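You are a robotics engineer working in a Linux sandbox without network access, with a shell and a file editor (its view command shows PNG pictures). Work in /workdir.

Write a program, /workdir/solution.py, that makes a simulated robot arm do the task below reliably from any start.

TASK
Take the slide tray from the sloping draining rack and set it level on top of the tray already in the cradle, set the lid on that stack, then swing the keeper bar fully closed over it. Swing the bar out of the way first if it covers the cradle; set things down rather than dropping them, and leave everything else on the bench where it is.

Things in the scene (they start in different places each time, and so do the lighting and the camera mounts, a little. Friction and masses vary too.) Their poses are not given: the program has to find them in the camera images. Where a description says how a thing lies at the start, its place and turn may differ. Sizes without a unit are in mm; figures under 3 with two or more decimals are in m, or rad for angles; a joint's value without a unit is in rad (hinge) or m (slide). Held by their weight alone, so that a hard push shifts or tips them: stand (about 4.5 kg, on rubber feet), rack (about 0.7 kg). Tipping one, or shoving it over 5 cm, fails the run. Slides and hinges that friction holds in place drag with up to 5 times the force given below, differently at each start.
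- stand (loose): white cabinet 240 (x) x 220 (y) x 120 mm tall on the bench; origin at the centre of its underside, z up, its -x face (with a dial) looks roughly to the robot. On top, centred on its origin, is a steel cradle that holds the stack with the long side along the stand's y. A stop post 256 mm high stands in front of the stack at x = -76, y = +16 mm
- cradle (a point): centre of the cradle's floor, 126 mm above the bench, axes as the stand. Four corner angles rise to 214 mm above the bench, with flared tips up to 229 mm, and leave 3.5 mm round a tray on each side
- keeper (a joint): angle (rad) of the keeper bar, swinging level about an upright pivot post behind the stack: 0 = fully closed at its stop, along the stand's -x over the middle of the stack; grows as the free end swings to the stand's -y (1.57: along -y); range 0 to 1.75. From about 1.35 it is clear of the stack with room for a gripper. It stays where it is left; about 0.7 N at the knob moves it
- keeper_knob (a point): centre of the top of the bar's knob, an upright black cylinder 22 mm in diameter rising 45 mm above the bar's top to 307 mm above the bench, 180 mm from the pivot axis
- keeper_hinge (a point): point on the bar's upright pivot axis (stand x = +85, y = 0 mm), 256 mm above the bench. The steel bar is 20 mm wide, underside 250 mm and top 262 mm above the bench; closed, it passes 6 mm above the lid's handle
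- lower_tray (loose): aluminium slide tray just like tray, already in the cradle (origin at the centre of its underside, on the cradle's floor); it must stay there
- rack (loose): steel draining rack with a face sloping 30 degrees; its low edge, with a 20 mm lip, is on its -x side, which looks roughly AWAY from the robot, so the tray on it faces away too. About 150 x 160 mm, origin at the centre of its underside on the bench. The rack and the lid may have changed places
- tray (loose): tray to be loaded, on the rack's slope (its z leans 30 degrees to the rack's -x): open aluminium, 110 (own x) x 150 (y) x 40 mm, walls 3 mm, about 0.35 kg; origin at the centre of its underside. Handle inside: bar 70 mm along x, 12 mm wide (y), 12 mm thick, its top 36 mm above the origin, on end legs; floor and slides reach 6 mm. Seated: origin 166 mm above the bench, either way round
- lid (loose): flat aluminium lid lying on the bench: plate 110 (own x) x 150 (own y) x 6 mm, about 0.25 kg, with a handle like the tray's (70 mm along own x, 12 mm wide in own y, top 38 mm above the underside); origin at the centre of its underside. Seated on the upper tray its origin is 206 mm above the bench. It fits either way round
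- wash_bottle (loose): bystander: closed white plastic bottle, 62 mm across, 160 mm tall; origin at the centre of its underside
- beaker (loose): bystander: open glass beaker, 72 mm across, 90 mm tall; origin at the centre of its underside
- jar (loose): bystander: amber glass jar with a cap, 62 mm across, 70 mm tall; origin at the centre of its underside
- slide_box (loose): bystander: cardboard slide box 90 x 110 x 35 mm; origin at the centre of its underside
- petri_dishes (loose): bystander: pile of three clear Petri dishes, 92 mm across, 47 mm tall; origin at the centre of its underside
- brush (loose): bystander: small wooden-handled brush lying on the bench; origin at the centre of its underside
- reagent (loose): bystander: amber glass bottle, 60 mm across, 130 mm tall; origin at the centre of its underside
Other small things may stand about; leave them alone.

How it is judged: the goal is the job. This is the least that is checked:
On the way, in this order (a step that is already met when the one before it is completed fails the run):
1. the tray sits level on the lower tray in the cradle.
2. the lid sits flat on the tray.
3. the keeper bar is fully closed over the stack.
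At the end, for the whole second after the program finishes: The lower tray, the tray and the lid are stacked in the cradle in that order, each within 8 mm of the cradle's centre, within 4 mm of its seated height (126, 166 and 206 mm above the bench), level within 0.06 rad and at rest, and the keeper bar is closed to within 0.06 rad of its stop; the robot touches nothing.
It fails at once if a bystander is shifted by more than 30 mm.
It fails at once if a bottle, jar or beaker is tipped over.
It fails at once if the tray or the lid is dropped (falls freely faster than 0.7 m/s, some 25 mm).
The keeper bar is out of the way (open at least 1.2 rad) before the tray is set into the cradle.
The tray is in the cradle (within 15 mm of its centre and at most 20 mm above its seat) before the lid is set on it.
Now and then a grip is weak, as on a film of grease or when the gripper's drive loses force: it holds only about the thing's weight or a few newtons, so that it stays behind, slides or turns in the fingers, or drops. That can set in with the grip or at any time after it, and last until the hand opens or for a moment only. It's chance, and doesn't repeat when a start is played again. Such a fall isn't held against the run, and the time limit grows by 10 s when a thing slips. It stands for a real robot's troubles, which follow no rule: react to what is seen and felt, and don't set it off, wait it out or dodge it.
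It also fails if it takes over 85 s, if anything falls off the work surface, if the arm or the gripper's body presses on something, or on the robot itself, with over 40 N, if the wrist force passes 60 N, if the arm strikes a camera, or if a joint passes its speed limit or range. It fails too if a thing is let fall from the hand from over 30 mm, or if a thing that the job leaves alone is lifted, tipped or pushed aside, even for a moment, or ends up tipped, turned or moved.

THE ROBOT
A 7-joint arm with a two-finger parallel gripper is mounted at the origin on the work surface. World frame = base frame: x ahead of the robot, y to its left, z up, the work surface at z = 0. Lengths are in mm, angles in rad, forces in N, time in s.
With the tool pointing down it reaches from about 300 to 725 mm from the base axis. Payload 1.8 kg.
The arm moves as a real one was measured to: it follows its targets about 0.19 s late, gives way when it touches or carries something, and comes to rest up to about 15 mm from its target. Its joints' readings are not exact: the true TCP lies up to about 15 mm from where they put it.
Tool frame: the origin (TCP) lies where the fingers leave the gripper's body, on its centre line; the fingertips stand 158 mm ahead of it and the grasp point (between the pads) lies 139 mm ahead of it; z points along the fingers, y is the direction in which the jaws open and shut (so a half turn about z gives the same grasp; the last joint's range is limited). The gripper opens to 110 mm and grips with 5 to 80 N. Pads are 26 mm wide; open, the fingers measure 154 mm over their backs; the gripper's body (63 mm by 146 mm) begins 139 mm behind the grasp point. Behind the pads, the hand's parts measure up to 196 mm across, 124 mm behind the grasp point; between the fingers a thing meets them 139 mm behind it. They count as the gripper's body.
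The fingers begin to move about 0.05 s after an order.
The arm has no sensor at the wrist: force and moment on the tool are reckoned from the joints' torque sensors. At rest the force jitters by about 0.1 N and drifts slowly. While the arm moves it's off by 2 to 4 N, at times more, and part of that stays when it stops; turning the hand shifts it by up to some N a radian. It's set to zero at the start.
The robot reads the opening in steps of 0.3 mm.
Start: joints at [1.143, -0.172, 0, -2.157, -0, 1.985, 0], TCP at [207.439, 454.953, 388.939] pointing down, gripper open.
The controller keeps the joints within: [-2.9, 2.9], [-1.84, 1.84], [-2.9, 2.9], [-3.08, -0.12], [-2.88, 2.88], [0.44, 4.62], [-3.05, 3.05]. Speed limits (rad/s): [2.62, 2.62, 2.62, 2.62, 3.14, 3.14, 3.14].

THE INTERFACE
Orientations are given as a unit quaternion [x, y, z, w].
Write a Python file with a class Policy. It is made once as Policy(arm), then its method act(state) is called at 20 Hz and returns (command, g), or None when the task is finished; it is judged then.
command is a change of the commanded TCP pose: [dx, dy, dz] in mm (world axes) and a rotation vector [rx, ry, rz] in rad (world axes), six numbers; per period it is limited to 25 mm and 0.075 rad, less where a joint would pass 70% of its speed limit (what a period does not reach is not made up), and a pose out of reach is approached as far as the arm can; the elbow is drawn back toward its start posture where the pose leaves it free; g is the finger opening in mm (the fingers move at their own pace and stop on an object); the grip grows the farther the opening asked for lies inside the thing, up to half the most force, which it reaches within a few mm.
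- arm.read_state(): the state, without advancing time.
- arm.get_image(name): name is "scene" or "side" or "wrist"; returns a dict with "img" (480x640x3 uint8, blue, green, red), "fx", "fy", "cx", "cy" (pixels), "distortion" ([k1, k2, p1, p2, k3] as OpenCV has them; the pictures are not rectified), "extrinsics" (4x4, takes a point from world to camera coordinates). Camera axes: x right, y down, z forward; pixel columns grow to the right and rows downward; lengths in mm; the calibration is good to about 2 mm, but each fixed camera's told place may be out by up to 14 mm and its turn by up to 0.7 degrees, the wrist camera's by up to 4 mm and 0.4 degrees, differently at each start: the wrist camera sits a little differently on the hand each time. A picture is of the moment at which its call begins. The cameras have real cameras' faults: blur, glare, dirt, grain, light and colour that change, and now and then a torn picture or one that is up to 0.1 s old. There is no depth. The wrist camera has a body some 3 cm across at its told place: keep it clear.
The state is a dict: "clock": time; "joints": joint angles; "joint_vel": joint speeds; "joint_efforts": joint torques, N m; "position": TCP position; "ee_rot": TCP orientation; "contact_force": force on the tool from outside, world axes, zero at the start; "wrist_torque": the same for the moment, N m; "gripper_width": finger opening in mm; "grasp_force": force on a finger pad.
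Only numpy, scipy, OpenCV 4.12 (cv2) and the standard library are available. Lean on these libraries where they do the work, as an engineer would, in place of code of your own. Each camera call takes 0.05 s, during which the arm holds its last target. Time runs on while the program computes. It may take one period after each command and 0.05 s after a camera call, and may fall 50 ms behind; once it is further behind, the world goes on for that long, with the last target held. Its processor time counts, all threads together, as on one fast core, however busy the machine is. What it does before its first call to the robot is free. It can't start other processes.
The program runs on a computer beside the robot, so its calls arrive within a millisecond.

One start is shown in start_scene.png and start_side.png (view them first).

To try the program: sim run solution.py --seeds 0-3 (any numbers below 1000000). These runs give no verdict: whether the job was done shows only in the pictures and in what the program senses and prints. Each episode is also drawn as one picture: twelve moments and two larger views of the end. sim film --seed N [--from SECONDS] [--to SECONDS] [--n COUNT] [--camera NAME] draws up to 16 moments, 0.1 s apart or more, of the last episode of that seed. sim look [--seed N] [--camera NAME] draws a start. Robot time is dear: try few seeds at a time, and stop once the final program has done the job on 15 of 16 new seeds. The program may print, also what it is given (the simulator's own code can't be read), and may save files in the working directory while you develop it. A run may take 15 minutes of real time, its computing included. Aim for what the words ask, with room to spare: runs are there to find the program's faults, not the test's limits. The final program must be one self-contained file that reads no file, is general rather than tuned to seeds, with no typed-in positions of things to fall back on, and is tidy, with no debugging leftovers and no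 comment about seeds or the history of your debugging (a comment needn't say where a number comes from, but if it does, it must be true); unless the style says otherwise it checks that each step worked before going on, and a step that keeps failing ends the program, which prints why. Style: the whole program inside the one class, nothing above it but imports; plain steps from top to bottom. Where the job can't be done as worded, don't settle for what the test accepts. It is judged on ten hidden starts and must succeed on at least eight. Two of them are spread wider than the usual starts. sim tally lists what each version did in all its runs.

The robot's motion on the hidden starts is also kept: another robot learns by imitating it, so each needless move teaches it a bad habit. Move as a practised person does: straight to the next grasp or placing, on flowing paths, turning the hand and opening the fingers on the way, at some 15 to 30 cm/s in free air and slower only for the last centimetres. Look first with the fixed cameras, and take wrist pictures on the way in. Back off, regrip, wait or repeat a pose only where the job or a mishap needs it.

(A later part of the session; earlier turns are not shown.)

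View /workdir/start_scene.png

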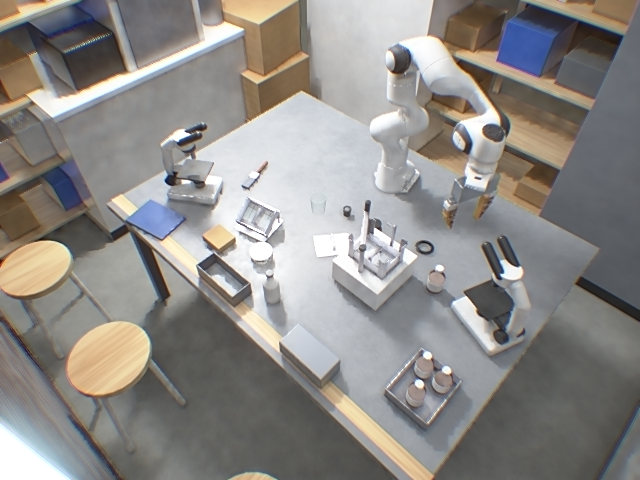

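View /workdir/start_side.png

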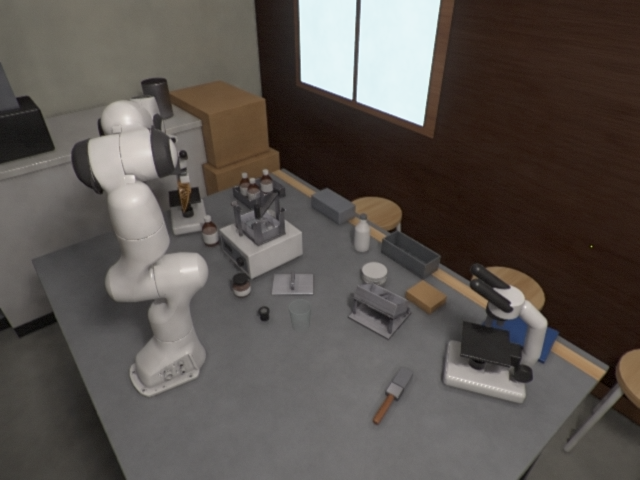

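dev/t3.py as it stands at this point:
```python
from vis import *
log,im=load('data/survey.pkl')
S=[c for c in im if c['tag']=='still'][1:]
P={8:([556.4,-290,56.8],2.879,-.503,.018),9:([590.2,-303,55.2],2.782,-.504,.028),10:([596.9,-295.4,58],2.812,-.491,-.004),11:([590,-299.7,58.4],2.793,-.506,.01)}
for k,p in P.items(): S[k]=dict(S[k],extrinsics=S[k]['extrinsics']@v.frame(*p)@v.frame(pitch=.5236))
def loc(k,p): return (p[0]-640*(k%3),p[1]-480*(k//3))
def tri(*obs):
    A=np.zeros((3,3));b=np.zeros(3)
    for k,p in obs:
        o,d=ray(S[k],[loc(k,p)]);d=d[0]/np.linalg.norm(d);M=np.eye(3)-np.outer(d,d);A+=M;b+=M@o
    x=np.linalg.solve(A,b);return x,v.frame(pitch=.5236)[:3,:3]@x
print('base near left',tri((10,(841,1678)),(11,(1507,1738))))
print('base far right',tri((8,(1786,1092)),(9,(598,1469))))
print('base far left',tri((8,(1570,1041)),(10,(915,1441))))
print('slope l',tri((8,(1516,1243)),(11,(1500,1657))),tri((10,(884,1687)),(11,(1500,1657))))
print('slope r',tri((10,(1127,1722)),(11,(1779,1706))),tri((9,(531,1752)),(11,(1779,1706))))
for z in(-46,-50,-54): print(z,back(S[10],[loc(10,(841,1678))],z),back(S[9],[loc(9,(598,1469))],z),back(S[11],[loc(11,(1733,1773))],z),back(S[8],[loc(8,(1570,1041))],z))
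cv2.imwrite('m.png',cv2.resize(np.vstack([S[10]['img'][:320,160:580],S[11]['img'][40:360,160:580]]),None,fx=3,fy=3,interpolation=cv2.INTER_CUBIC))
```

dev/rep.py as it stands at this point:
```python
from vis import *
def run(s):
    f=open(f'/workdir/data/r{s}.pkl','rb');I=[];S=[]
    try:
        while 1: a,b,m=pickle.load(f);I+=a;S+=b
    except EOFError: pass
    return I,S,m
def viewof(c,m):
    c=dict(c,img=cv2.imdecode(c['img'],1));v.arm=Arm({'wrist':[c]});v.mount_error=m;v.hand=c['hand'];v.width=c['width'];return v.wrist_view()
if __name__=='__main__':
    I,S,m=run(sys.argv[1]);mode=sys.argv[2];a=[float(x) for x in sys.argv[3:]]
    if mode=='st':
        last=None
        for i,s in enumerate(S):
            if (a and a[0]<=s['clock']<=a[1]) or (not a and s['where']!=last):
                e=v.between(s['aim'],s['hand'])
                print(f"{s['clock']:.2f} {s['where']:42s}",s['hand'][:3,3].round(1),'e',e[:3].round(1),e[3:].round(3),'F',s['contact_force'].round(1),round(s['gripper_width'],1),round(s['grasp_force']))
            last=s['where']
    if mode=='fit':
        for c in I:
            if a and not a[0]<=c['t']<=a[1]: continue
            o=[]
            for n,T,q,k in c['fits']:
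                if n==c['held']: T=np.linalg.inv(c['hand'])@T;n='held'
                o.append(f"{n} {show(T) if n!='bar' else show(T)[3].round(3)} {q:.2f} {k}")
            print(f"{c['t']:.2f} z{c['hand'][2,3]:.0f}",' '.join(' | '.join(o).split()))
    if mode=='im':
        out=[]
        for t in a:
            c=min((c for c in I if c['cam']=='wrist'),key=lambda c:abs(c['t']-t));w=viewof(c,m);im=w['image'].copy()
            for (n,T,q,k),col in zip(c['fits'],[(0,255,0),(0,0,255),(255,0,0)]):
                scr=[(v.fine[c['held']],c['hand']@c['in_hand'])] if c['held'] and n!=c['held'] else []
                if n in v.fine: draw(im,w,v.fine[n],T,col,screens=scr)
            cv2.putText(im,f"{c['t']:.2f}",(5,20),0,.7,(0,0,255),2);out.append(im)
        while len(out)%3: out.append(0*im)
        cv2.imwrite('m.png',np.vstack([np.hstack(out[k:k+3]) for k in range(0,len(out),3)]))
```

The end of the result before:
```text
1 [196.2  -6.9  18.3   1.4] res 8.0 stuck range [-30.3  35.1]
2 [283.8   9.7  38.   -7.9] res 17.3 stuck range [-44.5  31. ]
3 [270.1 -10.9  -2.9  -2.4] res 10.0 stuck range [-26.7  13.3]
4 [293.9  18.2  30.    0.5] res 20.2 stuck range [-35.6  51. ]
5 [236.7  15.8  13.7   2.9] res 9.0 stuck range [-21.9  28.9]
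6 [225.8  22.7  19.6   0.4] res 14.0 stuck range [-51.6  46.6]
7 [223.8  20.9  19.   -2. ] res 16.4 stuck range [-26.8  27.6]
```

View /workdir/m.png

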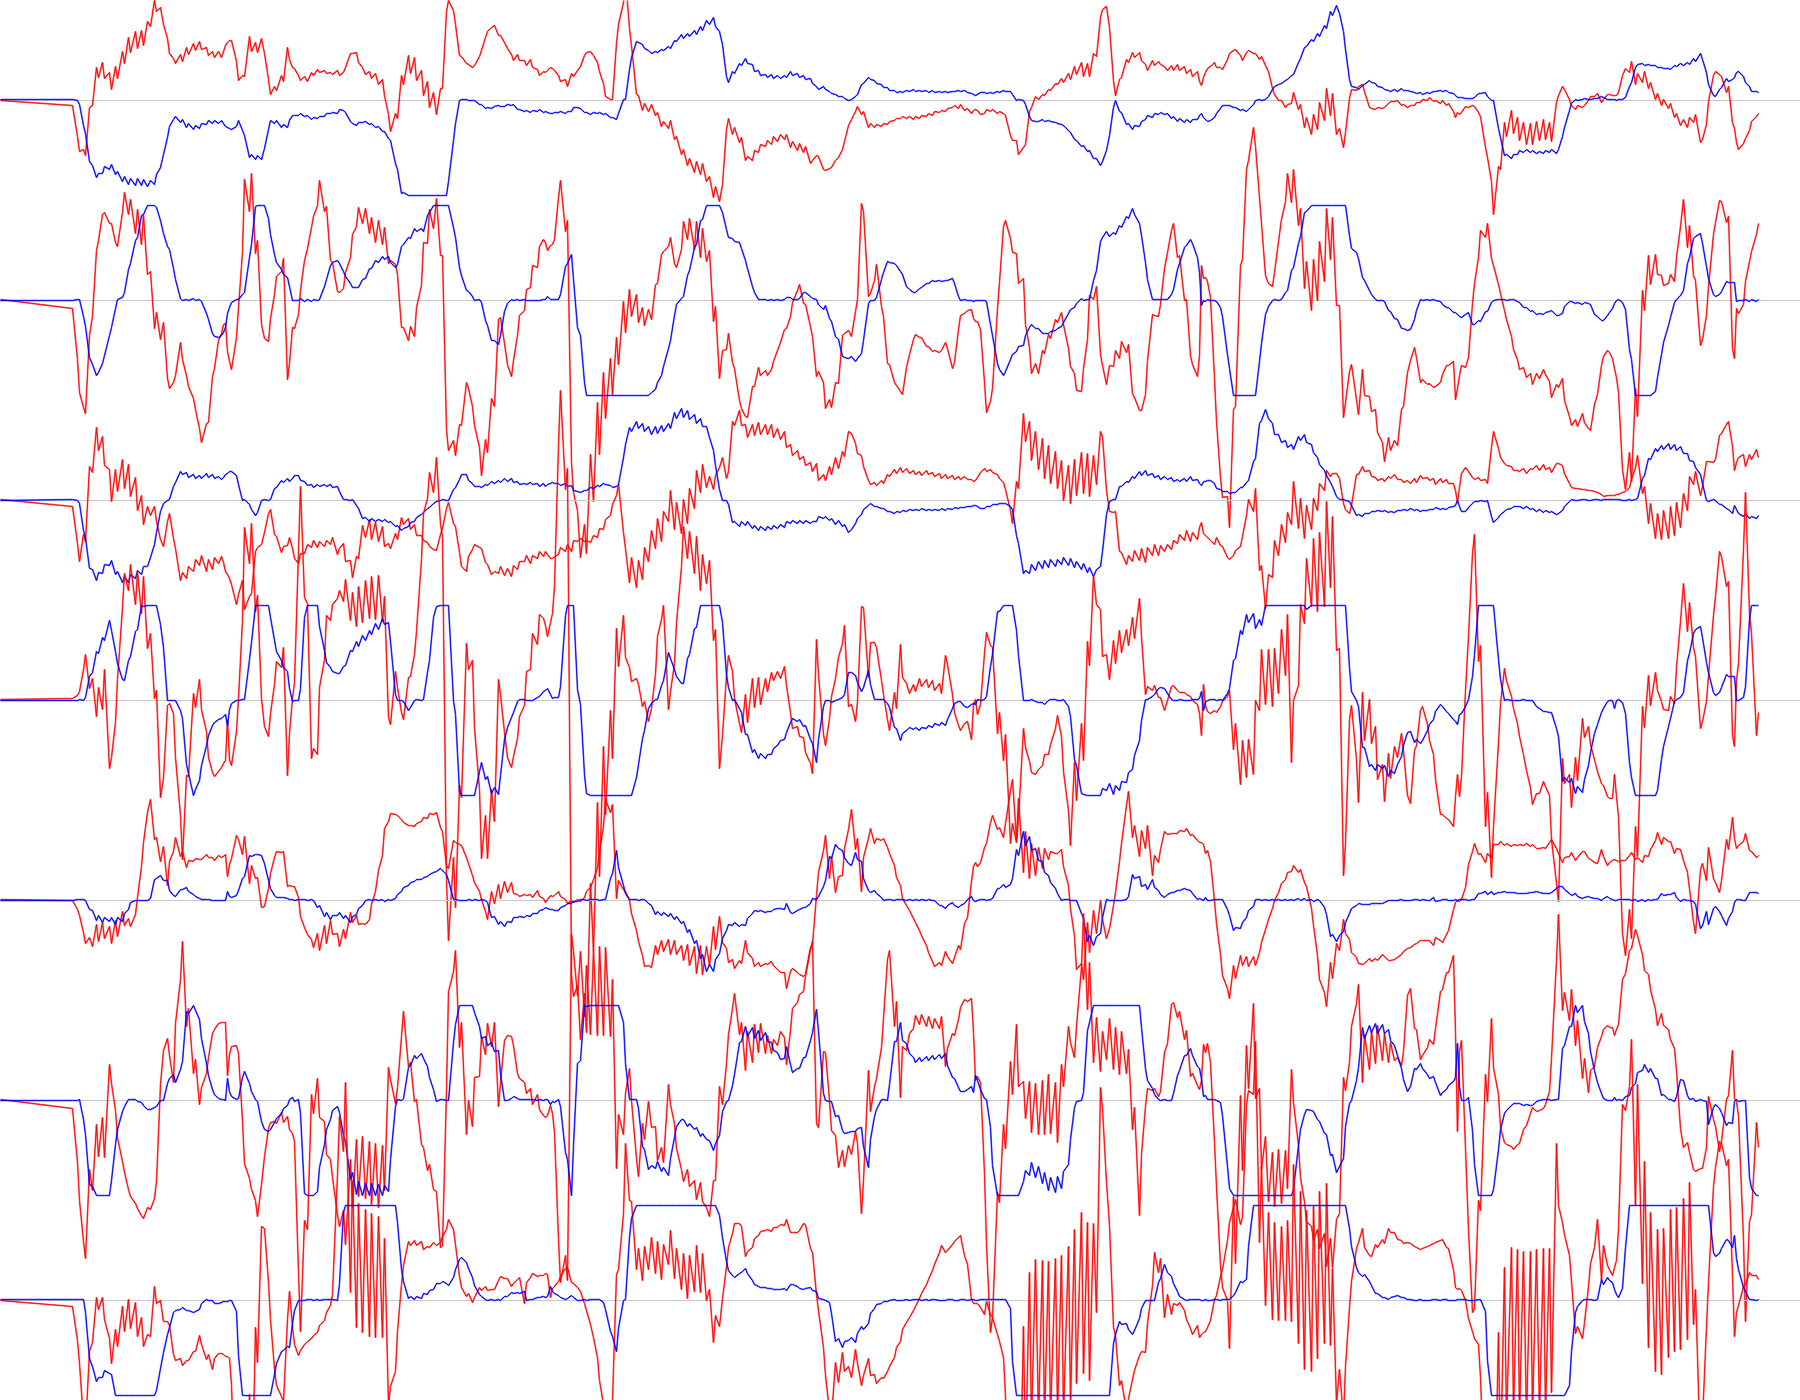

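```bash
cd /workdir; cat > dev/dyn2.py <<'E'
from rep import *
def jac(q):
    L=fk(q,True);T=L[-1]@v.frame((0,0,190.5));A=np.array(L)[:,:3,2];O=np.array(L)[:,:3,3]
    return T,np.hstack([np.cross(A,T[:3,3]-O),A]).T
if __name__=='__main__':
  I,S,m=run(sys.argv[1]);C=pose(S[0]);Q=[];S=S[:-1]
  for s in S:
    q=s['joints'].copy();C=v.moved(C,s['cmd'][0])
    for _ in range(4):
        T,J=jac(q);q+=np.linalg.pinv(J)@v.between(T,C)
    Q.append(q)
  Q=np.array(Q);t=np.array([s['clock'] for s in S]);M=np.array([s['joints'] for s in S]);tc=np.r_[t[1:]-.05,t[-1]]
  free=np.array([not any(w in s['where'] for w in('grip','turn_bar','release','set_down','carry')) for s in S])
  rng=np.random.default_rng(0);h=.005;ts=np.arange(0,t[-1],h)
  mu=np.tile([.03,.01,.18,.01,0],(7,1));sd=np.tile([.02,.006,.03,.008,.002],(7,1))
  idx=np.minimum(np.round(t/h).astype(int),len(ts)-1);Qs=Q[np.maximum(np.searchsorted(tc,ts,'right')-1,0)]
  for it in range(10):
    P=mu+sd*rng.standard_normal((150,7,5));P[...,:4]=abs(P[...,:4]);d,mm,tau,f,b=P.transpose(2,0,1);mm=mm+1e-4;dk=(d/h).astype(int)
    q=np.tile(M[0],(150,1));w=0*q;out=[]
    for k in range(len(ts)):
        u=Qs[np.maximum(k-dk,0),np.arange(7)]-q+b;p=mm*w+h*u;w=np.sign(p)*np.maximum(abs(p)-h*f,0)/(mm+h*tau);q=q+h*w;out.append(q)
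    e=abs(np.array(out)[idx]-M[:,None])[free].mean(0)
    for j in range(7): el=P[np.argsort(e[:,j])[:20],j];mu[j]=el.mean(0);sd[j]=el.std(0)*1.2
  print(np.c_[mu,e.min(0)]*1000)
E
python3 dev/dyn2.py 13
```

```text
[[ 19.218  21.91  163.869   0.037  -7.526  10.588]
 [ 42.12   24.461 166.427  24.058   3.459  11.201]
 [  3.948   0.416 176.519   0.034  13.991  10.085]
 [ 52.904  10.429 282.611   7.083  -1.258  13.813]
 [ 64.406   2.895 218.644  12.633  -4.83    4.215]
 [ 33.788  14.433 175.024  23.058   0.006   6.875]
 [ 34.706  11.387 187.116  16.474   3.707   5.036]]
```

```bash
cd /workdir; python3 - <<'E'
import sys;sys.path.insert(0,'dev')
from rep import *
I,S,m=run(13)
for s in S[::12]: print(f"{s['clock']:.1f}",s['where'][:30].ljust(30),(s['trim']*[1,1,1,1e3,1e3,1e3]).round(1),s['joints'].round(2))
E
cat > dev/dyn3.py <<'E'
from dyn2 import *
log,im=load('data/survey.pkl')
S=[l[0] for l in log];Q=[]
for s,p,qq in log:
    C=pose({'position':p,'ee_rot':qq});q=s['joints'].copy()
    for _ in range(6):
        T,J=jac(q);q+=np.linalg.pinv(J)@v.between(T,C)
    Q.append(q)
for s,q in zip(S,Q):
    if 11.7<s['clock']<15 : print(f"{s['clock']:.2f}",(q[[1,3,5]]*1000).round(),((q-s['joints'])*1000).round(),s['joint_vel'][[1,3,5]].round(2))
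E
python3 dev/dyn3.py
```

```text
0.0 swing_bar:104 climb_toward:460 [0. 0. 0. 0. 0. 0.] [ 1.14 -0.17  0.   -2.16  0.    1.98  0.  ]
2.5 swing_bar:105                  [ 1.  -2.9  3.8 -1.2 -2.   4.7] [ 1.01 -0.28 -0.14 -2.07 -0.03  1.8  -0.12]
3.4 swing_bar:105                  [ 2.4 -2.8  3.8 -9.   1.1 10. ] [ 0.77 -0.19 -0.36 -1.9  -0.06  1.74 -0.44]
4.3 swing_bar:109                  [ 2.5  5.9  0.6 22.  -7.4 16. ] [ 0.64 -0.03 -0.38 -1.79 -0.02  1.79 -0.59]
5.2 swing_bar:111 grip:487         [ -5.4   4.3   5.3  32.8 -18.8  15.6] [ 0.57 -0.07 -0.31 -1.94 -0.02  1.93 -0.61]
6.0 swing_bar:112 turn_bar:138     [ -5.4   4.3   5.3  32.8 -18.8  15.6] [ 0.47 -0.02 -0.29 -1.89  0.04  1.95 -0.96]
6.8 swing_bar:117                  [ -4.6   4.1   5.   29.8 -16.6  16.7] [ 0.38  0.13 -0.26 -1.71  0.08  1.91 -1.31]
7.7 load:151 pick:168              [  4.3  -4.4   0.4 -24.3  11.7   9.5] [ 0.33  0.15 -0.21 -1.52  0.06  1.72 -1.31]
8.6 load:151 pick:168              [  3.9  -4.7   3.  -23.9   8.1 -13.5] [ 0.28  0.22 -0.22 -1.38  0.02  1.53 -0.81]
9.5 load:151 pick:169              [  3.4  -2.1   2.2 -11.5   7.1 -25.9] [ 0.11  0.35 -0.29 -1.26  0.04  1.39 -0.35]
10.4 load:151 pick:171              [  6.7  -0.4   1.2  -3.5  -1.7 -23.6] [-0.21  0.65 -0.32 -1.08  0.11  1.46 -0.31]
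11.3 load:151 pick:173              [ -1.7   3.    4.4  -1.5 -13.  -14.4] [-0.24  0.71 -0.27 -1.3   0.11  1.75 -0.24]
12.2 load:151 pick:175 settle:467   [ -1.4  -1.9   3.2 -14.9  -6.7  -5.6] [-0.27  0.66 -0.22 -1.42  0.05  1.81 -0.23]
13.0 load:151 carry:191             [  4.6  -5.1   1.4 -15.6  -2.5  -4.9] [-0.3   0.66 -0.17 -1.41  0.02  1.81 -0.22]
13.9 load:151 carry:192             [ -5.7   2.6  13.4  -6.5 -11.7  -2.6] [-0.33  0.5  -0.14 -1.5   0.02  1.93 -0.22]
14.8 load:151 carry:198             [-10.1   9.8  13.4   1.5 -30.    5.8] [-0.32 -0.04 -0.03 -2.06  0.06  2.25 -0.18]
15.7 load:151 carry:199             [ -8.2   5.   14.1  -5.6 -22.8  -4.3] [-0.17 -0.27  0.2  -2.05  0.02  2.07  0.21]
16.6 load:152 set_down:214          [  0.1   3.2  14.1  -5.3 -16.7 -10.4] [ 0.04 -0.09  0.43 -1.83 -0.12  1.97  0.67]
17.5 load:152 set_down:221          [  7.9   2.3  11.3   1.4 -36.5  -9.2] [ 0.16  0.08  0.39 -1.79 -0.21  2.05  0.79]
18.4 load:152 set_down:223          [  6.1   0.5  11.4   1.5 -43.3  -7.9] [ 0.23  0.09  0.31 -1.93 -0.24  2.22  0.83]
19.3 load:152 set_down:214          [  5.9  -4.4   4.6  10.1 -29.1  -9.5] [ 0.29  0.08  0.25 -2.01 -0.23  2.33  0.85]
20.2 load:152 set_down:221          [-2.4  3.7 16.6 15.1 -6.1 15.1] [ 0.31 -0.06  0.19 -1.97 -0.11  2.23  0.75]
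21.1 load:152 set_down:223          [  4.7   6.6   9.1  21.  -17.2  18. ] [ 0.35  0.01  0.16 -2.01 -0.11  2.31  0.74]
22.0 load:152 set_down:224          [  4.7   6.6   9.1  21.  -17.2  18. ] [ 0.37  0.06  0.13 -2.09 -0.11  2.44  0.74]
22.9 load:153 let_go_and_check:247  [  3.4   5.8   7.4  19.4 -15.8   9.5] [ 0.4   0.07  0.11 -2.11 -0.12  2.48  0.74]
23.8 load:151 pick:168              [-1.6  3.1  7.8 13.7  0.1  5.5] [ 0.41 -0.08  0.06 -1.9  -0.06  2.13  0.58]
24.7 load:151 pick:169              [-7.1 -5.9  6.6  7.   7.9 58.3] [ 0.36 -0.17 -0.14 -1.9   0.04  1.89 -0.39]
25.6 load:151 pick:171              [ -8.3 -13.8  -2.4  -3.7   5.7  87.8] [ 0.23 -0.16 -0.34 -2.13 -0.01  1.97 -1.41]
26.5 load:151 pick:171              [-0.8 -4.4 -2.9 -0.5 -8.7 41.7] [ 0.15  0.06 -0.33 -2.37 -0.    2.45 -1.63]
27.4 load:151 pick:173              [  6.5   2.4   1.7   8.5 -14.7 -24.3] [ 0.1   0.11 -0.25 -2.37  0.03  2.5  -1.59]
28.1 load:151 carry:191             [  4.9   1.4  -3.9   6.  -12.8 -13.3] [ 0.05  0.19 -0.2  -2.37  0.04  2.57 -1.59]
29.0 load:151 carry:198             [-0.   0.2 10.6 -1.  -9.6 -2.1] [ 0.02 -0.06 -0.17 -2.28  0.    2.23 -1.57]
29.9 load:151 carry:199             [  0.1   0.5  11.6  -4.9  -4.3 -12.4] [ 0.03 -0.17  0.02 -1.96 -0.    1.81 -0.8 ]
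30.8 load:151 carry:199             [  3.    3.6  10.6  -0.4   1.3 -23.7] [ 0.18  0.06  0.17 -1.6  -0.    1.68  0.18]
31.7 load:152 set_down:221          [  7.2   0.7   8.2  -8.1 -16.7 -22.5] [ 0.33  0.33  0.17 -1.32 -0.07  1.63  0.67]
32.6 load:152 set_down:223          [ -2.3  -5.   11.4  -7.6 -37.5  -9.8] [ 0.37  0.32  0.14 -1.52 -0.07  1.82  0.69]
33.5 load:152 set_down:224          [ -2.3  -5.   11.4  -7.6 -37.5  -9.8] [ 0.39  0.29  0.11 -1.61 -0.07  1.89  0.69]
34.4 swing_bar:105                  [ -3.4  -1.7   7.2   3.4 -18.1  -3.1] [ 0.41  0.25  0.09 -1.6  -0.07  1.86  0.69]
35.3 swing_bar:105                  [-3.3  0.   6.3  9.6  1.8 15.5] [ 0.33  0.23  0.06 -1.4  -0.05  1.65  0.04]
36.2 swing_bar:106                  [-6.6 -2.2  4.9 13.2  6.6 48. ] [ 0.17  0.2   0.03 -1.42 -0.03  1.64 -0.98]
37.1 swing_bar:110 settle:467       [ -6.2   4.7   3.9  17.6 -18.5   9.8] [ 0.14  0.18  0.02 -1.64 -0.01  1.84 -1.2 ]
37.9 swing_bar:112 turn_bar:138     [ -5.4   5.6   5.7  17.  -21.5  -8.1] [ 0.14  0.15  0.02 -1.67 -0.01  1.85 -1.13]
38.8 swing_bar:112 turn_bar:138     [ -5.4   5.6   5.7  17.  -21.5  -8.1] [ 0.24 -0.12  0.12 -1.99 -0.    1.91 -0.19]
39.7 swing_bar:112 turn_bar:138     [ -5.4   5.6   5.7  17.  -21.5  -8.1] [ 0.35 -0.03  0.23 -1.9  -0.02  1.92  0.74]
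40.5 swing_bar:117                  [ -3.8   6.5   5.6  18.  -12.6 -12.5] [ 0.4  -0.    0.21 -1.86 -0.05  1.89  0.9 ]
11.75 [ -168. -2117.  1955.] [ -0. -26.   1. -26. -12.  22. -14.] [-0. -0.  0.]
11.85 [ -168. -2117.  1955.] [ -0. -26.   0. -26. -11.  22. -14.] [ 0. -0. -0.]
11.90 [ -168. -2117.  1955.] [ -0. -25.   0. -26. -10.  22. -14.] [ 0. -0.  0.]
11.95 [ -166. -2122.  1960.] [ -0. -24.   0. -30.  -9.  27. -14.] [ 0. -0.  0.]
12.05 [ -163. -2133.  1975.] [ -0. -20.  -1. -41.  -7.  42. -15.] [-0. -0. -0.]
12.10 [ -157. -2150.  1997.] [ -1. -15.  -2. -58.  -6.  64. -16.] [-0.   -0.01  0.01]
12.15 [ -149. -2171.  2026.] [ -1.  -7.  -3. -77.  -4.  92. -18.] [-0.   -0.04  0.06]
12.20 [ -138. -2194.  2059.] [ -1.   4.  -4. -97.  -2. 120. -19.] [-0.   -0.1   0.15]
12.25 [ -125. -2217.  2096.] [  -1.   18.   -5. -113.    1.  147.  -22.] [-0.   -0.2   0.26]
12.30 [ -109. -2240.  2134.] [  -1.   33.   -7. -124.    5.  169.  -24.] [ 0.01 -0.31  0.38]
12.35 [  -91. -2262.  2173.] [  -1.   49.   -8. -127.    9.  185.  -27.] [ 0.05 -0.39  0.49]
12.40 [  -73. -2281.  2210.] [  -0.   64.   -8. -125.   14.  195.  -29.] [ 0.11 -0.45  0.6 ]
12.45 [  -55. -2297.  2243.] [   0.   75.   -8. -117.   19.  196.  -32.] [ 0.18 -0.49  0.68]
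12.50 [  -38. -2309.  2272.] [   1.   80.   -8. -105.   24.  190.  -34.] [ 0.26 -0.49  0.73]
12.55 [  -24. -2319.  2295.] [  1.  80.  -7. -90.  28. 175. -35.] [ 0.32 -0.48  0.75]
12.60 [  -15. -2324.  2310.] [  1.  72.  -6. -73.  30. 152. -36.] [ 0.36 -0.43  0.74]
12.65 [  -12. -2326.  2315.] [  0.  57.  -5. -55.  31. 122. -35.] [ 0.38 -0.38  0.69]
12.70 [  -12. -2326.  2315.] [ -0.  38.  -4. -38.  29.  89. -33.] [ 0.37 -0.3   0.6 ]
12.75 [  -12. -2326.  2315.] [ -1.  20.  -3. -24.  27.  62. -31.] [ 0.34 -0.22  0.48]
12.80 [  -12. -2326.  2315.] [ -1.   5.  -2. -15.  25.  41. -30.] [ 0.27 -0.14  0.34]
12.85 [  -12. -2326.  2315.] [ -1.  -6.  -2. -10.  24.  28. -29.] [ 0.19 -0.07  0.21]
12.90 [  -12. -2326.  2315.] [ -2. -14.  -2.  -8.  24.  20. -29.] [ 0.11 -0.01  0.11]
12.95 [  -11. -2326.  2315.] [ -2. -17.  -1.  -8.  23.  16. -29.] [0.03 0.   0.05]
13.00 [  -11. -2326.  2315.] [ -2. -18.  -1.  -8.  23.  15. -28.] [-0.01  0.    0.04]
13.05 [  -11. -2326.  2315.] [ -1. -17.  -1.  -8.  23.  13. -28.] [-0.01 -0.    0.02]
13.10 [  -11. -2326.  2315.] [ -1. -17.  -1.  -8.  23.  12. -28.] [-0.01 -0.    0.01]
13.15 [  -11. -2326.  2315.] [ -1. -16.  -1.  -8.  23.  12. -28.] [-0.01 -0.    0.01]
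13.20 [  -11. -2326.  2315.] [ -1. -16.  -1.  -8.  23.  12. -28.] [-0. -0.  0.]
13.25 [  -11. -2326.  2315.] [ -1. -16.  -1.  -8.  23.  12. -28.] [-0.  0.  0.]
13.30 [  -11. -2326.  2315.] [ -1. -16.  -1.  -8.  23.  12. -28.] [ 0. -0.  0.]
13.35 [  -11. -2326.  2315.] [ -1. -16.  -1.  -8.  23.  12. -28.] [-0.  0.  0.]
13.40 [  -11. -2326.  2315.] [ -1. -16.  -1.  -8.  23.  11. -28.] [ 0. -0. -0.]
13.45 [  -11. -2326.  2315.] [ -1. -16.  -1.  -8.  23.  11. -28.] [0. 0. 0.]
13.50 [  -20. -2339.  2329.] [ -2. -25.  -1. -21.  23.  25. -29.] [-0. -0. -0.]
13.60 [  -44. -2374.  2366.] [ -3. -48.  -3. -56.  23.  62. -31.] [ 0.  0. -0.]
13.65 [  -78. -2426.  2421.] [  -4.  -83.   -5. -108.   24.  117.  -35.] [-0.   -0.    0.02]
13.70 [ -119. -2488.  2489.] [  -5. -124.   -8. -170.   26.  182.  -41.] [-0.01 -0.03  0.13]
13.75 [ -164. -2556.  2564.] [  -6. -167.  -13. -233.   28.  245.  -48.] [-0.07 -0.16  0.39]
13.80 [ -209. -2624.  2642.] [  -5. -205.  -18. -288.   31.  296.  -57.] [-0.18 -0.37  0.68]
13.85 [ -250. -2688.  2716.] [  -3. -235.  -25. -328.   36.  329.  -66.] [-0.31 -0.6   0.96]
13.90 [ -286. -2743.  2783.] [   2. -252.  -33. -348.   41.  343.  -74.] [-0.44 -0.82  1.17]
13.95 [ -314. -2788.  2837.] [   7. -255.  -38. -347.   46.  334.  -81.] [-0.56 -1.    1.32]
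14.00 [ -332. -2817.  2873.] [  11. -243.  -39. -323.   50.  302.  -83.] [-0.65 -1.11  1.38]
14.05 [ -339. -2827.  2886.] [  13. -215.  -35. -276.   49.  246.  -78.] [-0.7  -1.16  1.35]
14.10 [ -338. -2827.  2886.] [  12. -180.  -28. -218.   43.  182.  -67.] [-0.72 -1.12  1.21]
14.15 [ -338. -2827.  2886.] [  11. -144.  -23. -165.   34.  126.  -54.] [-0.68 -1.01  0.97]
14.20 [ -338. -2827.  2886.] [  11. -112.  -19. -119.   26.   85.  -42.] [-0.61 -0.82  0.67]
14.25 [ -338. -2827.  2886.] [ 11. -85. -17. -83.  21.  58. -34.] [-0.5  -0.62  0.41]
14.30 [ -338. -2827.  2886.] [ 12. -62. -16. -57.  17.  42. -29.] [-0.39 -0.43  0.24]
14.35 [ -338. -2827.  2886.] [ 12. -46. -16. -39.  15.  33. -27.] [-0.28 -0.28  0.13]
14.40 [ -338. -2827.  2886.] [ 12. -34. -16. -28.  14.  29. -25.] [-0.19 -0.17  0.07]
14.45 [ -338. -2827.  2886.] [ 11. -26. -16. -22.  13.  26. -24.] [-0.12 -0.09  0.04]
14.50 [ -338. -2827.  2886.] [ 11. -21. -15. -19.  12.  24. -23.] [-0.07 -0.04  0.02]
14.55 [ -338. -2827.  2886.] [ 11. -19. -15. -18.  12.  24. -22.] [-0.03 -0.01  0.01]
14.60 [ -338. -2827.  2886.] [ 10. -18. -14. -18.  11.  23. -22.] [-0.   -0.    0.02]
14.65 [ -338. -2827.  2886.] [ 10. -18. -14. -18.  10.  22. -21.] [-0.    0.    0.01]
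14.70 [ -338. -2827.  2886.] [  9. -18. -13. -18.  10.  22. -21.] [-0.  0.  0.]
14.75 [ -338. -2827.  2886.] [  9. -18. -13. -18.   9.  22. -20.] [0. 0. 0.]
14.80 [ -338. -2827.  2886.] [  9. -18. -12. -18.   9.  22. -19.] [ 0. -0.  0.]
14.85 [ -338. -2827.  2886.] [  8. -18. -12. -18.   8.  22. -19.] [ 0. -0.  0.]
14.90 [ -338. -2824.  2882.] [  7. -18. -12. -14.   7.  17. -20.] [-0.  0. -0.]
```

```bash
cd /workdir; cat > dev/dyn4.py <<'E'
from dyn2 import *
def data(src):
  if src=='survey':
    log,im=load('data/survey.pkl');S=[l[0] for l in log];Cs=[pose({'position':p,'ee_rot':q}) for _,p,q in log]
    free=np.array([not(5.8<s['clock']<7.3 or 17.4<s['clock']<20.5 or 13.6<s['clock']<14.6) for s in S])
  else:
    I,S,m=run(src);C=pose(S[0]);S=S[:-1];Cs=[]
    for s in S: C=v.moved(C,s['cmd'][0]);Cs.append(C)
    free=np.array([not any(w in s['where'] for w in('grip','turn_bar','release','set_down','carry')) for s in S])
  Q=[]
  for s,C in zip(S,Cs):
    q=s['joints'].copy()
    for _ in range(5):
        T,J=jac(q);q+=np.linalg.pinv(J)@v.between(T,C)
    Q.append(q)
  return S,np.array(Q),free
for src in sys.argv[1:]:
  S,Q,free=data(src);t=np.array([s['clock'] for s in S]);M=np.array([s['joints'] for s in S]);tc=np.r_[t[1:]-.05,t[-1]]
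  rng=np.random.default_rng(0);h=.005;ts=np.arange(0,t[-1],h)
  mu=np.tile([.04,.015,.16,.01],(7,1));sd=np.tile([.02,.006,.03,.008],(7,1))
  idx=np.minimum(np.round(t/h).astype(int),len(ts)-1);Qs=Q[np.maximum(np.searchsorted(tc,ts,'right')-1,0)]
  for it in range(14):
    P=abs(mu+sd*rng.standard_normal((150,7,4)));d,mm,tau,f=P.transpose(2,0,1);mm=mm+1e-4;dk=(d/h).astype(int)
    q=np.tile(M[0],(150,1));w=0*q;out=[]
    for k in range(len(ts)):
        u=Qs[np.maximum(k-dk,0),np.arange(7)]-q;p=mm*w+h*u;w=np.sign(p)*np.maximum(abs(p)-h*f,0)/(mm+h*tau);q=q+h*w;out.append(q)
    r=np.array(out)[idx]-M[:,None];e=abs(r[4:]-r[:-4])[free[4:]&free[:-4]].mean(0)
    for j in range(7): el=P[np.argsort(e[:,j])[:20],j];mu[j]=el.mean(0);sd[j]=el.std(0)*1.2
  print(np.c_[mu,e.min(0)]*1000)
E
python3 dev/dyn4.py survey 13
```

```text
[[ 36.805  10.25  140.035  11.681   3.27 ]
 [101.987  12.321 191.753  13.064   2.841]
 [ 57.59    8.326 140.968   9.106   2.939]
 [ 57.643  13.456 212.889  23.306   3.731]
 [ 33.48    6.553 172.519  22.002   2.675]
 [ 66.622   6.337 160.064  22.682   3.391]
 [ 32.784   9.344 181.257  21.976   3.681]]
[[ 36.616  13.692 150.681   6.059   4.042]
 [ 57.427  20.128 231.658  10.842   6.828]
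 [ 27.461   6.137 163.244   6.648   3.039]
 [ 67.3     8.6   198.681  21.2     6.105]
 [ 72.785   6.304 159.684  17.772   1.694]
 [ 52.134  11.999 158.358  21.982   4.173]
 [ 51.665   9.493 166.791  18.918   2.464]]
```

```bash
cd /workdir; cat > dev/refine.py <<'E'
from rep import *
import itertools
I,S,m=run(13);log,im=load('data/survey.pkl');St=[c for c in im if c['tag']=='still'][1:]
V=[]
for k,T in [(0,v.frame((584,294,8),-.172)),(1,v.frame((585,288,6),-.173,-.016)),(2,v.frame((584,288.7,6),-.169,-.017)),(3,v.frame((581,297,10),-.165,-.019,.01)),(4,v.frame((582.5,282.7,-1.5),-.175,-.016,-.011))]:
    c=St[k];v.arm=Arm({'wrist':[c]});v.mount_error=np.eye(4);v.sense(c['st']);V.append([v.wrist_view(),T])
P=dict(cx=120,cy=110,cz=120,cb=4,th=2,leg=20,fa=.6,fl=18,fo=1,fw=11,px=5,py=4,pr=9,capr=12,capz=268,bw=9.5,floor=4,hw=6,hl=35,ang=1.025,lz=247,ly=-14,kr=11)
D=dict(cx=.7,cy=.7,cz=1,cb=3,th=.5,leg=1,fa=.06,fl=1,fo=.5,fw=.5,px=.5,py=.5,pr=.5,capr=.5,capz=2,bw=.5,floor=1,hw=.4,hl=.5,ang=.004,lz=2,ly=1,kr=.5)
def build(p):
    g=type('o',(),p);box=v.box;at=v.frame((0,0,126))
    B=[box((-g.cx,g.cx),(-g.cy,g.cy),(g.cb,g.cz)),box((-76-g.px,-76+g.px),(16-g.py,16+g.py),(g.cz,256)),box((-76-g.px,-76+g.px),(g.ly,16-g.py),(g.lz-4,g.lz))]
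    for sx,sy in itertools.product((-1,1),repeat=2):
        mx=58.5+(g.th-g.leg)/2
        B+=[box((58.5*sx,(58.5+g.th)*sx),((78.5-g.leg)*sy,(78.5+g.th)*sy),(g.cz,214)),box(((58.5-g.leg)*sx,58.5*sx),(78.5*sy,(78.5+g.th)*sy),(g.cz,214)),
          box((-g.th/2,g.th/2),(-g.fw,g.fw),(0,g.fl),v.frame(((58.5+g.fo)*sx,(mx+20)*sy,214),pitch=g.fa*sx)),box((-g.fw,g.fw),(-g.th/2,g.th/2),(0,g.fl),v.frame((mx*sx,(78.5+g.fo)*sy,214),roll=-g.fa*sy))]
    B+=[box((52*s,55*s),(-75,75),(0,40),at) for s in(-1,1)]+[box((-52,52),(72*s,75*s),(0,40),at) for s in(-1,1)]+[box((-52,52),(-72,72),(0,g.floor),at),box((-g.hl,g.hl),(-g.hw,g.hw),(24,36),at)]
    b=v.frame((85,0,0),g.ang);B+=[box((-188,-10),(-g.bw,g.bw),(250,262),b)];k=b@(-180,0,0,1)
    return v.shape(B,5,[(85,0,g.pr,g.cz,250),(85,0,g.capr,262,g.capz),(k[0],k[1],g.kr,262,307)])
def score(p,upd=False):
    sh=build(p);tot=0
    for w in V:
        T,q,c=v.fit(w[0],sh,w[1],w[1],(20,20,20,.05,.05,.1))
        if upd: w[1]=T;print(show(T),round(q,2))
        _,px,n=v.outline(w[0],sh,T);g=cv2.remap(w[0]['slope'],px[None].astype(np.float32),None,cv2.INTER_LINEAR)[0];a=abs((g*n).sum(1));tot+=np.mean(a/(a+8))
    return tot/len(V)
from multiprocessing import Pool
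score(P,True)
for it in range(3):
    with Pool(4) as pool:
      for k in P:
        vals=P[k]+D[k]*np.array([-3,-2,-1,0,1,2,3])*(1 if it<2 else .5);r=pool.map(score,[dict(P,**{k:x}) for x in vals]);P[k]=round(float(vals[np.argmax(r)]),3)
    print(score(P,True),P)
sh=build(P);O=[]
for w in V[1:]:
    i=cv2.resize(w[0]['image'],None,fx=2,fy=2,interpolation=cv2.INTER_CUBIC);draw(i,w[0],sh,w[1],sc=2);O.append(i[:,200:1160])
cv2.imwrite('m.png',np.vstack([np.hstack(O[:2]),np.hstack(O[2:])]))
E
OMP_NUM_THREADS=1 python3 dev/refine.py
```

View /workdir/m.png

```text
[584.    293.9    13.2    -0.173  -0.019   0.002] 0.7
[585.4   288.2     6.5    -0.175  -0.019   0.001] 0.65
[585.1   288.6     6.3    -0.169  -0.023  -0.002] 0.68
[580.9   297.4    11.1    -0.164  -0.019   0.011] 0.64
[583.1   282.7    -0.7    -0.178  -0.019  -0.008] 0.59
[583.7   296.2    13.3    -0.173  -0.016   0.012] 0.75
[587.6   287.7     9.1    -0.172  -0.03   -0.   ] 0.75
[586.9   287.7     8.6    -0.17   -0.031  -0.004] 0.72
[580.5   298.     13.1    -0.165  -0.019   0.015] 0.78
[583.5   281.      3.3    -0.177  -0.02   -0.012] 0.77
0.5009217486759437 {'cx': 118.6, 'cy': 107.9, 'cz': 118.0, 'cb': -5.0, 'th': 2.5, 'leg': 19.0, 'fa': 0.54, 'fl': 15.0, 'fo': 1.5, 'fw': 11.0, 'px': 6.0, 'py': 4.0, 'pr': 9.0, 'capr': 12.5, 'capz': 266.0, 'bw': 8.0, 'floor': 5.0, 'hw': 4.8, 'hl': 33.5, 'ang': 1.029, 'lz': 247.0, 'ly': -13.0, 'kr': 10.0}
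[583.4   295.6    13.9    -0.173  -0.015   0.009] 0.78
[587.5   287.      9.1    -0.173  -0.03   -0.003] 0.76
[586.8   287.4     8.3    -0.171  -0.031  -0.006] 0.74
[580.5   297.6    12.9    -0.166  -0.018   0.013] 0.79
[583.2   280.7     3.3    -0.176  -0.018  -0.014] 0.75
0.503324331227811 {'cx': 118.6, 'cy': 108.6, 'cz': 118.0, 'cb': 4.0, 'th': 2.5, 'leg': 19.0, 'fa': 0.54, 'fl': 15.0, 'fo': 1.5, 'fw': 11.0, 'px': 6.0, 'py': 4.0, 'pr': 9.0, 'capr': 12.5, 'capz': 266.0, 'bw': 8.0, 'floor': 5.0, 'hw': 4.0, 'hl': 32.5, 'ang': 1.029, 'lz': 247.0, 'ly': -14.0, 'kr': 10.5}
[583.6   295.5    14.     -0.173  -0.016   0.01 ] 0.78
[587.4   287.2     8.9    -0.173  -0.03   -0.003] 0.75
[586.6   287.5     8.2    -0.171  -0.03   -0.006] 0.74
[580.7   297.6    13.     -0.165  -0.02    0.013] 0.78
[583.1   281.      3.     -0.176  -0.018  -0.013] 0.78
0.5070507286070084 {'cx': 118.95, 'cy': 108.6, 'cz': 117.5, 'cb': 1.0, 'th': 2.5, 'leg': 19.5, 'fa': 0.57, 'fl': 15.0, 'fo': 1.5, 'fw': 11.0, 'px': 6.0, 'py': 4.0, 'pr': 9.0, 'capr': 12.5, 'capz': 266.0, 'bw': 8.0, 'floor': 5.0, 'hw': 4.0, 'hl': 32.5, 'ang': 1.029, 'lz': 247.0, 'ly': -13.5, 'kr': 10.25}
```

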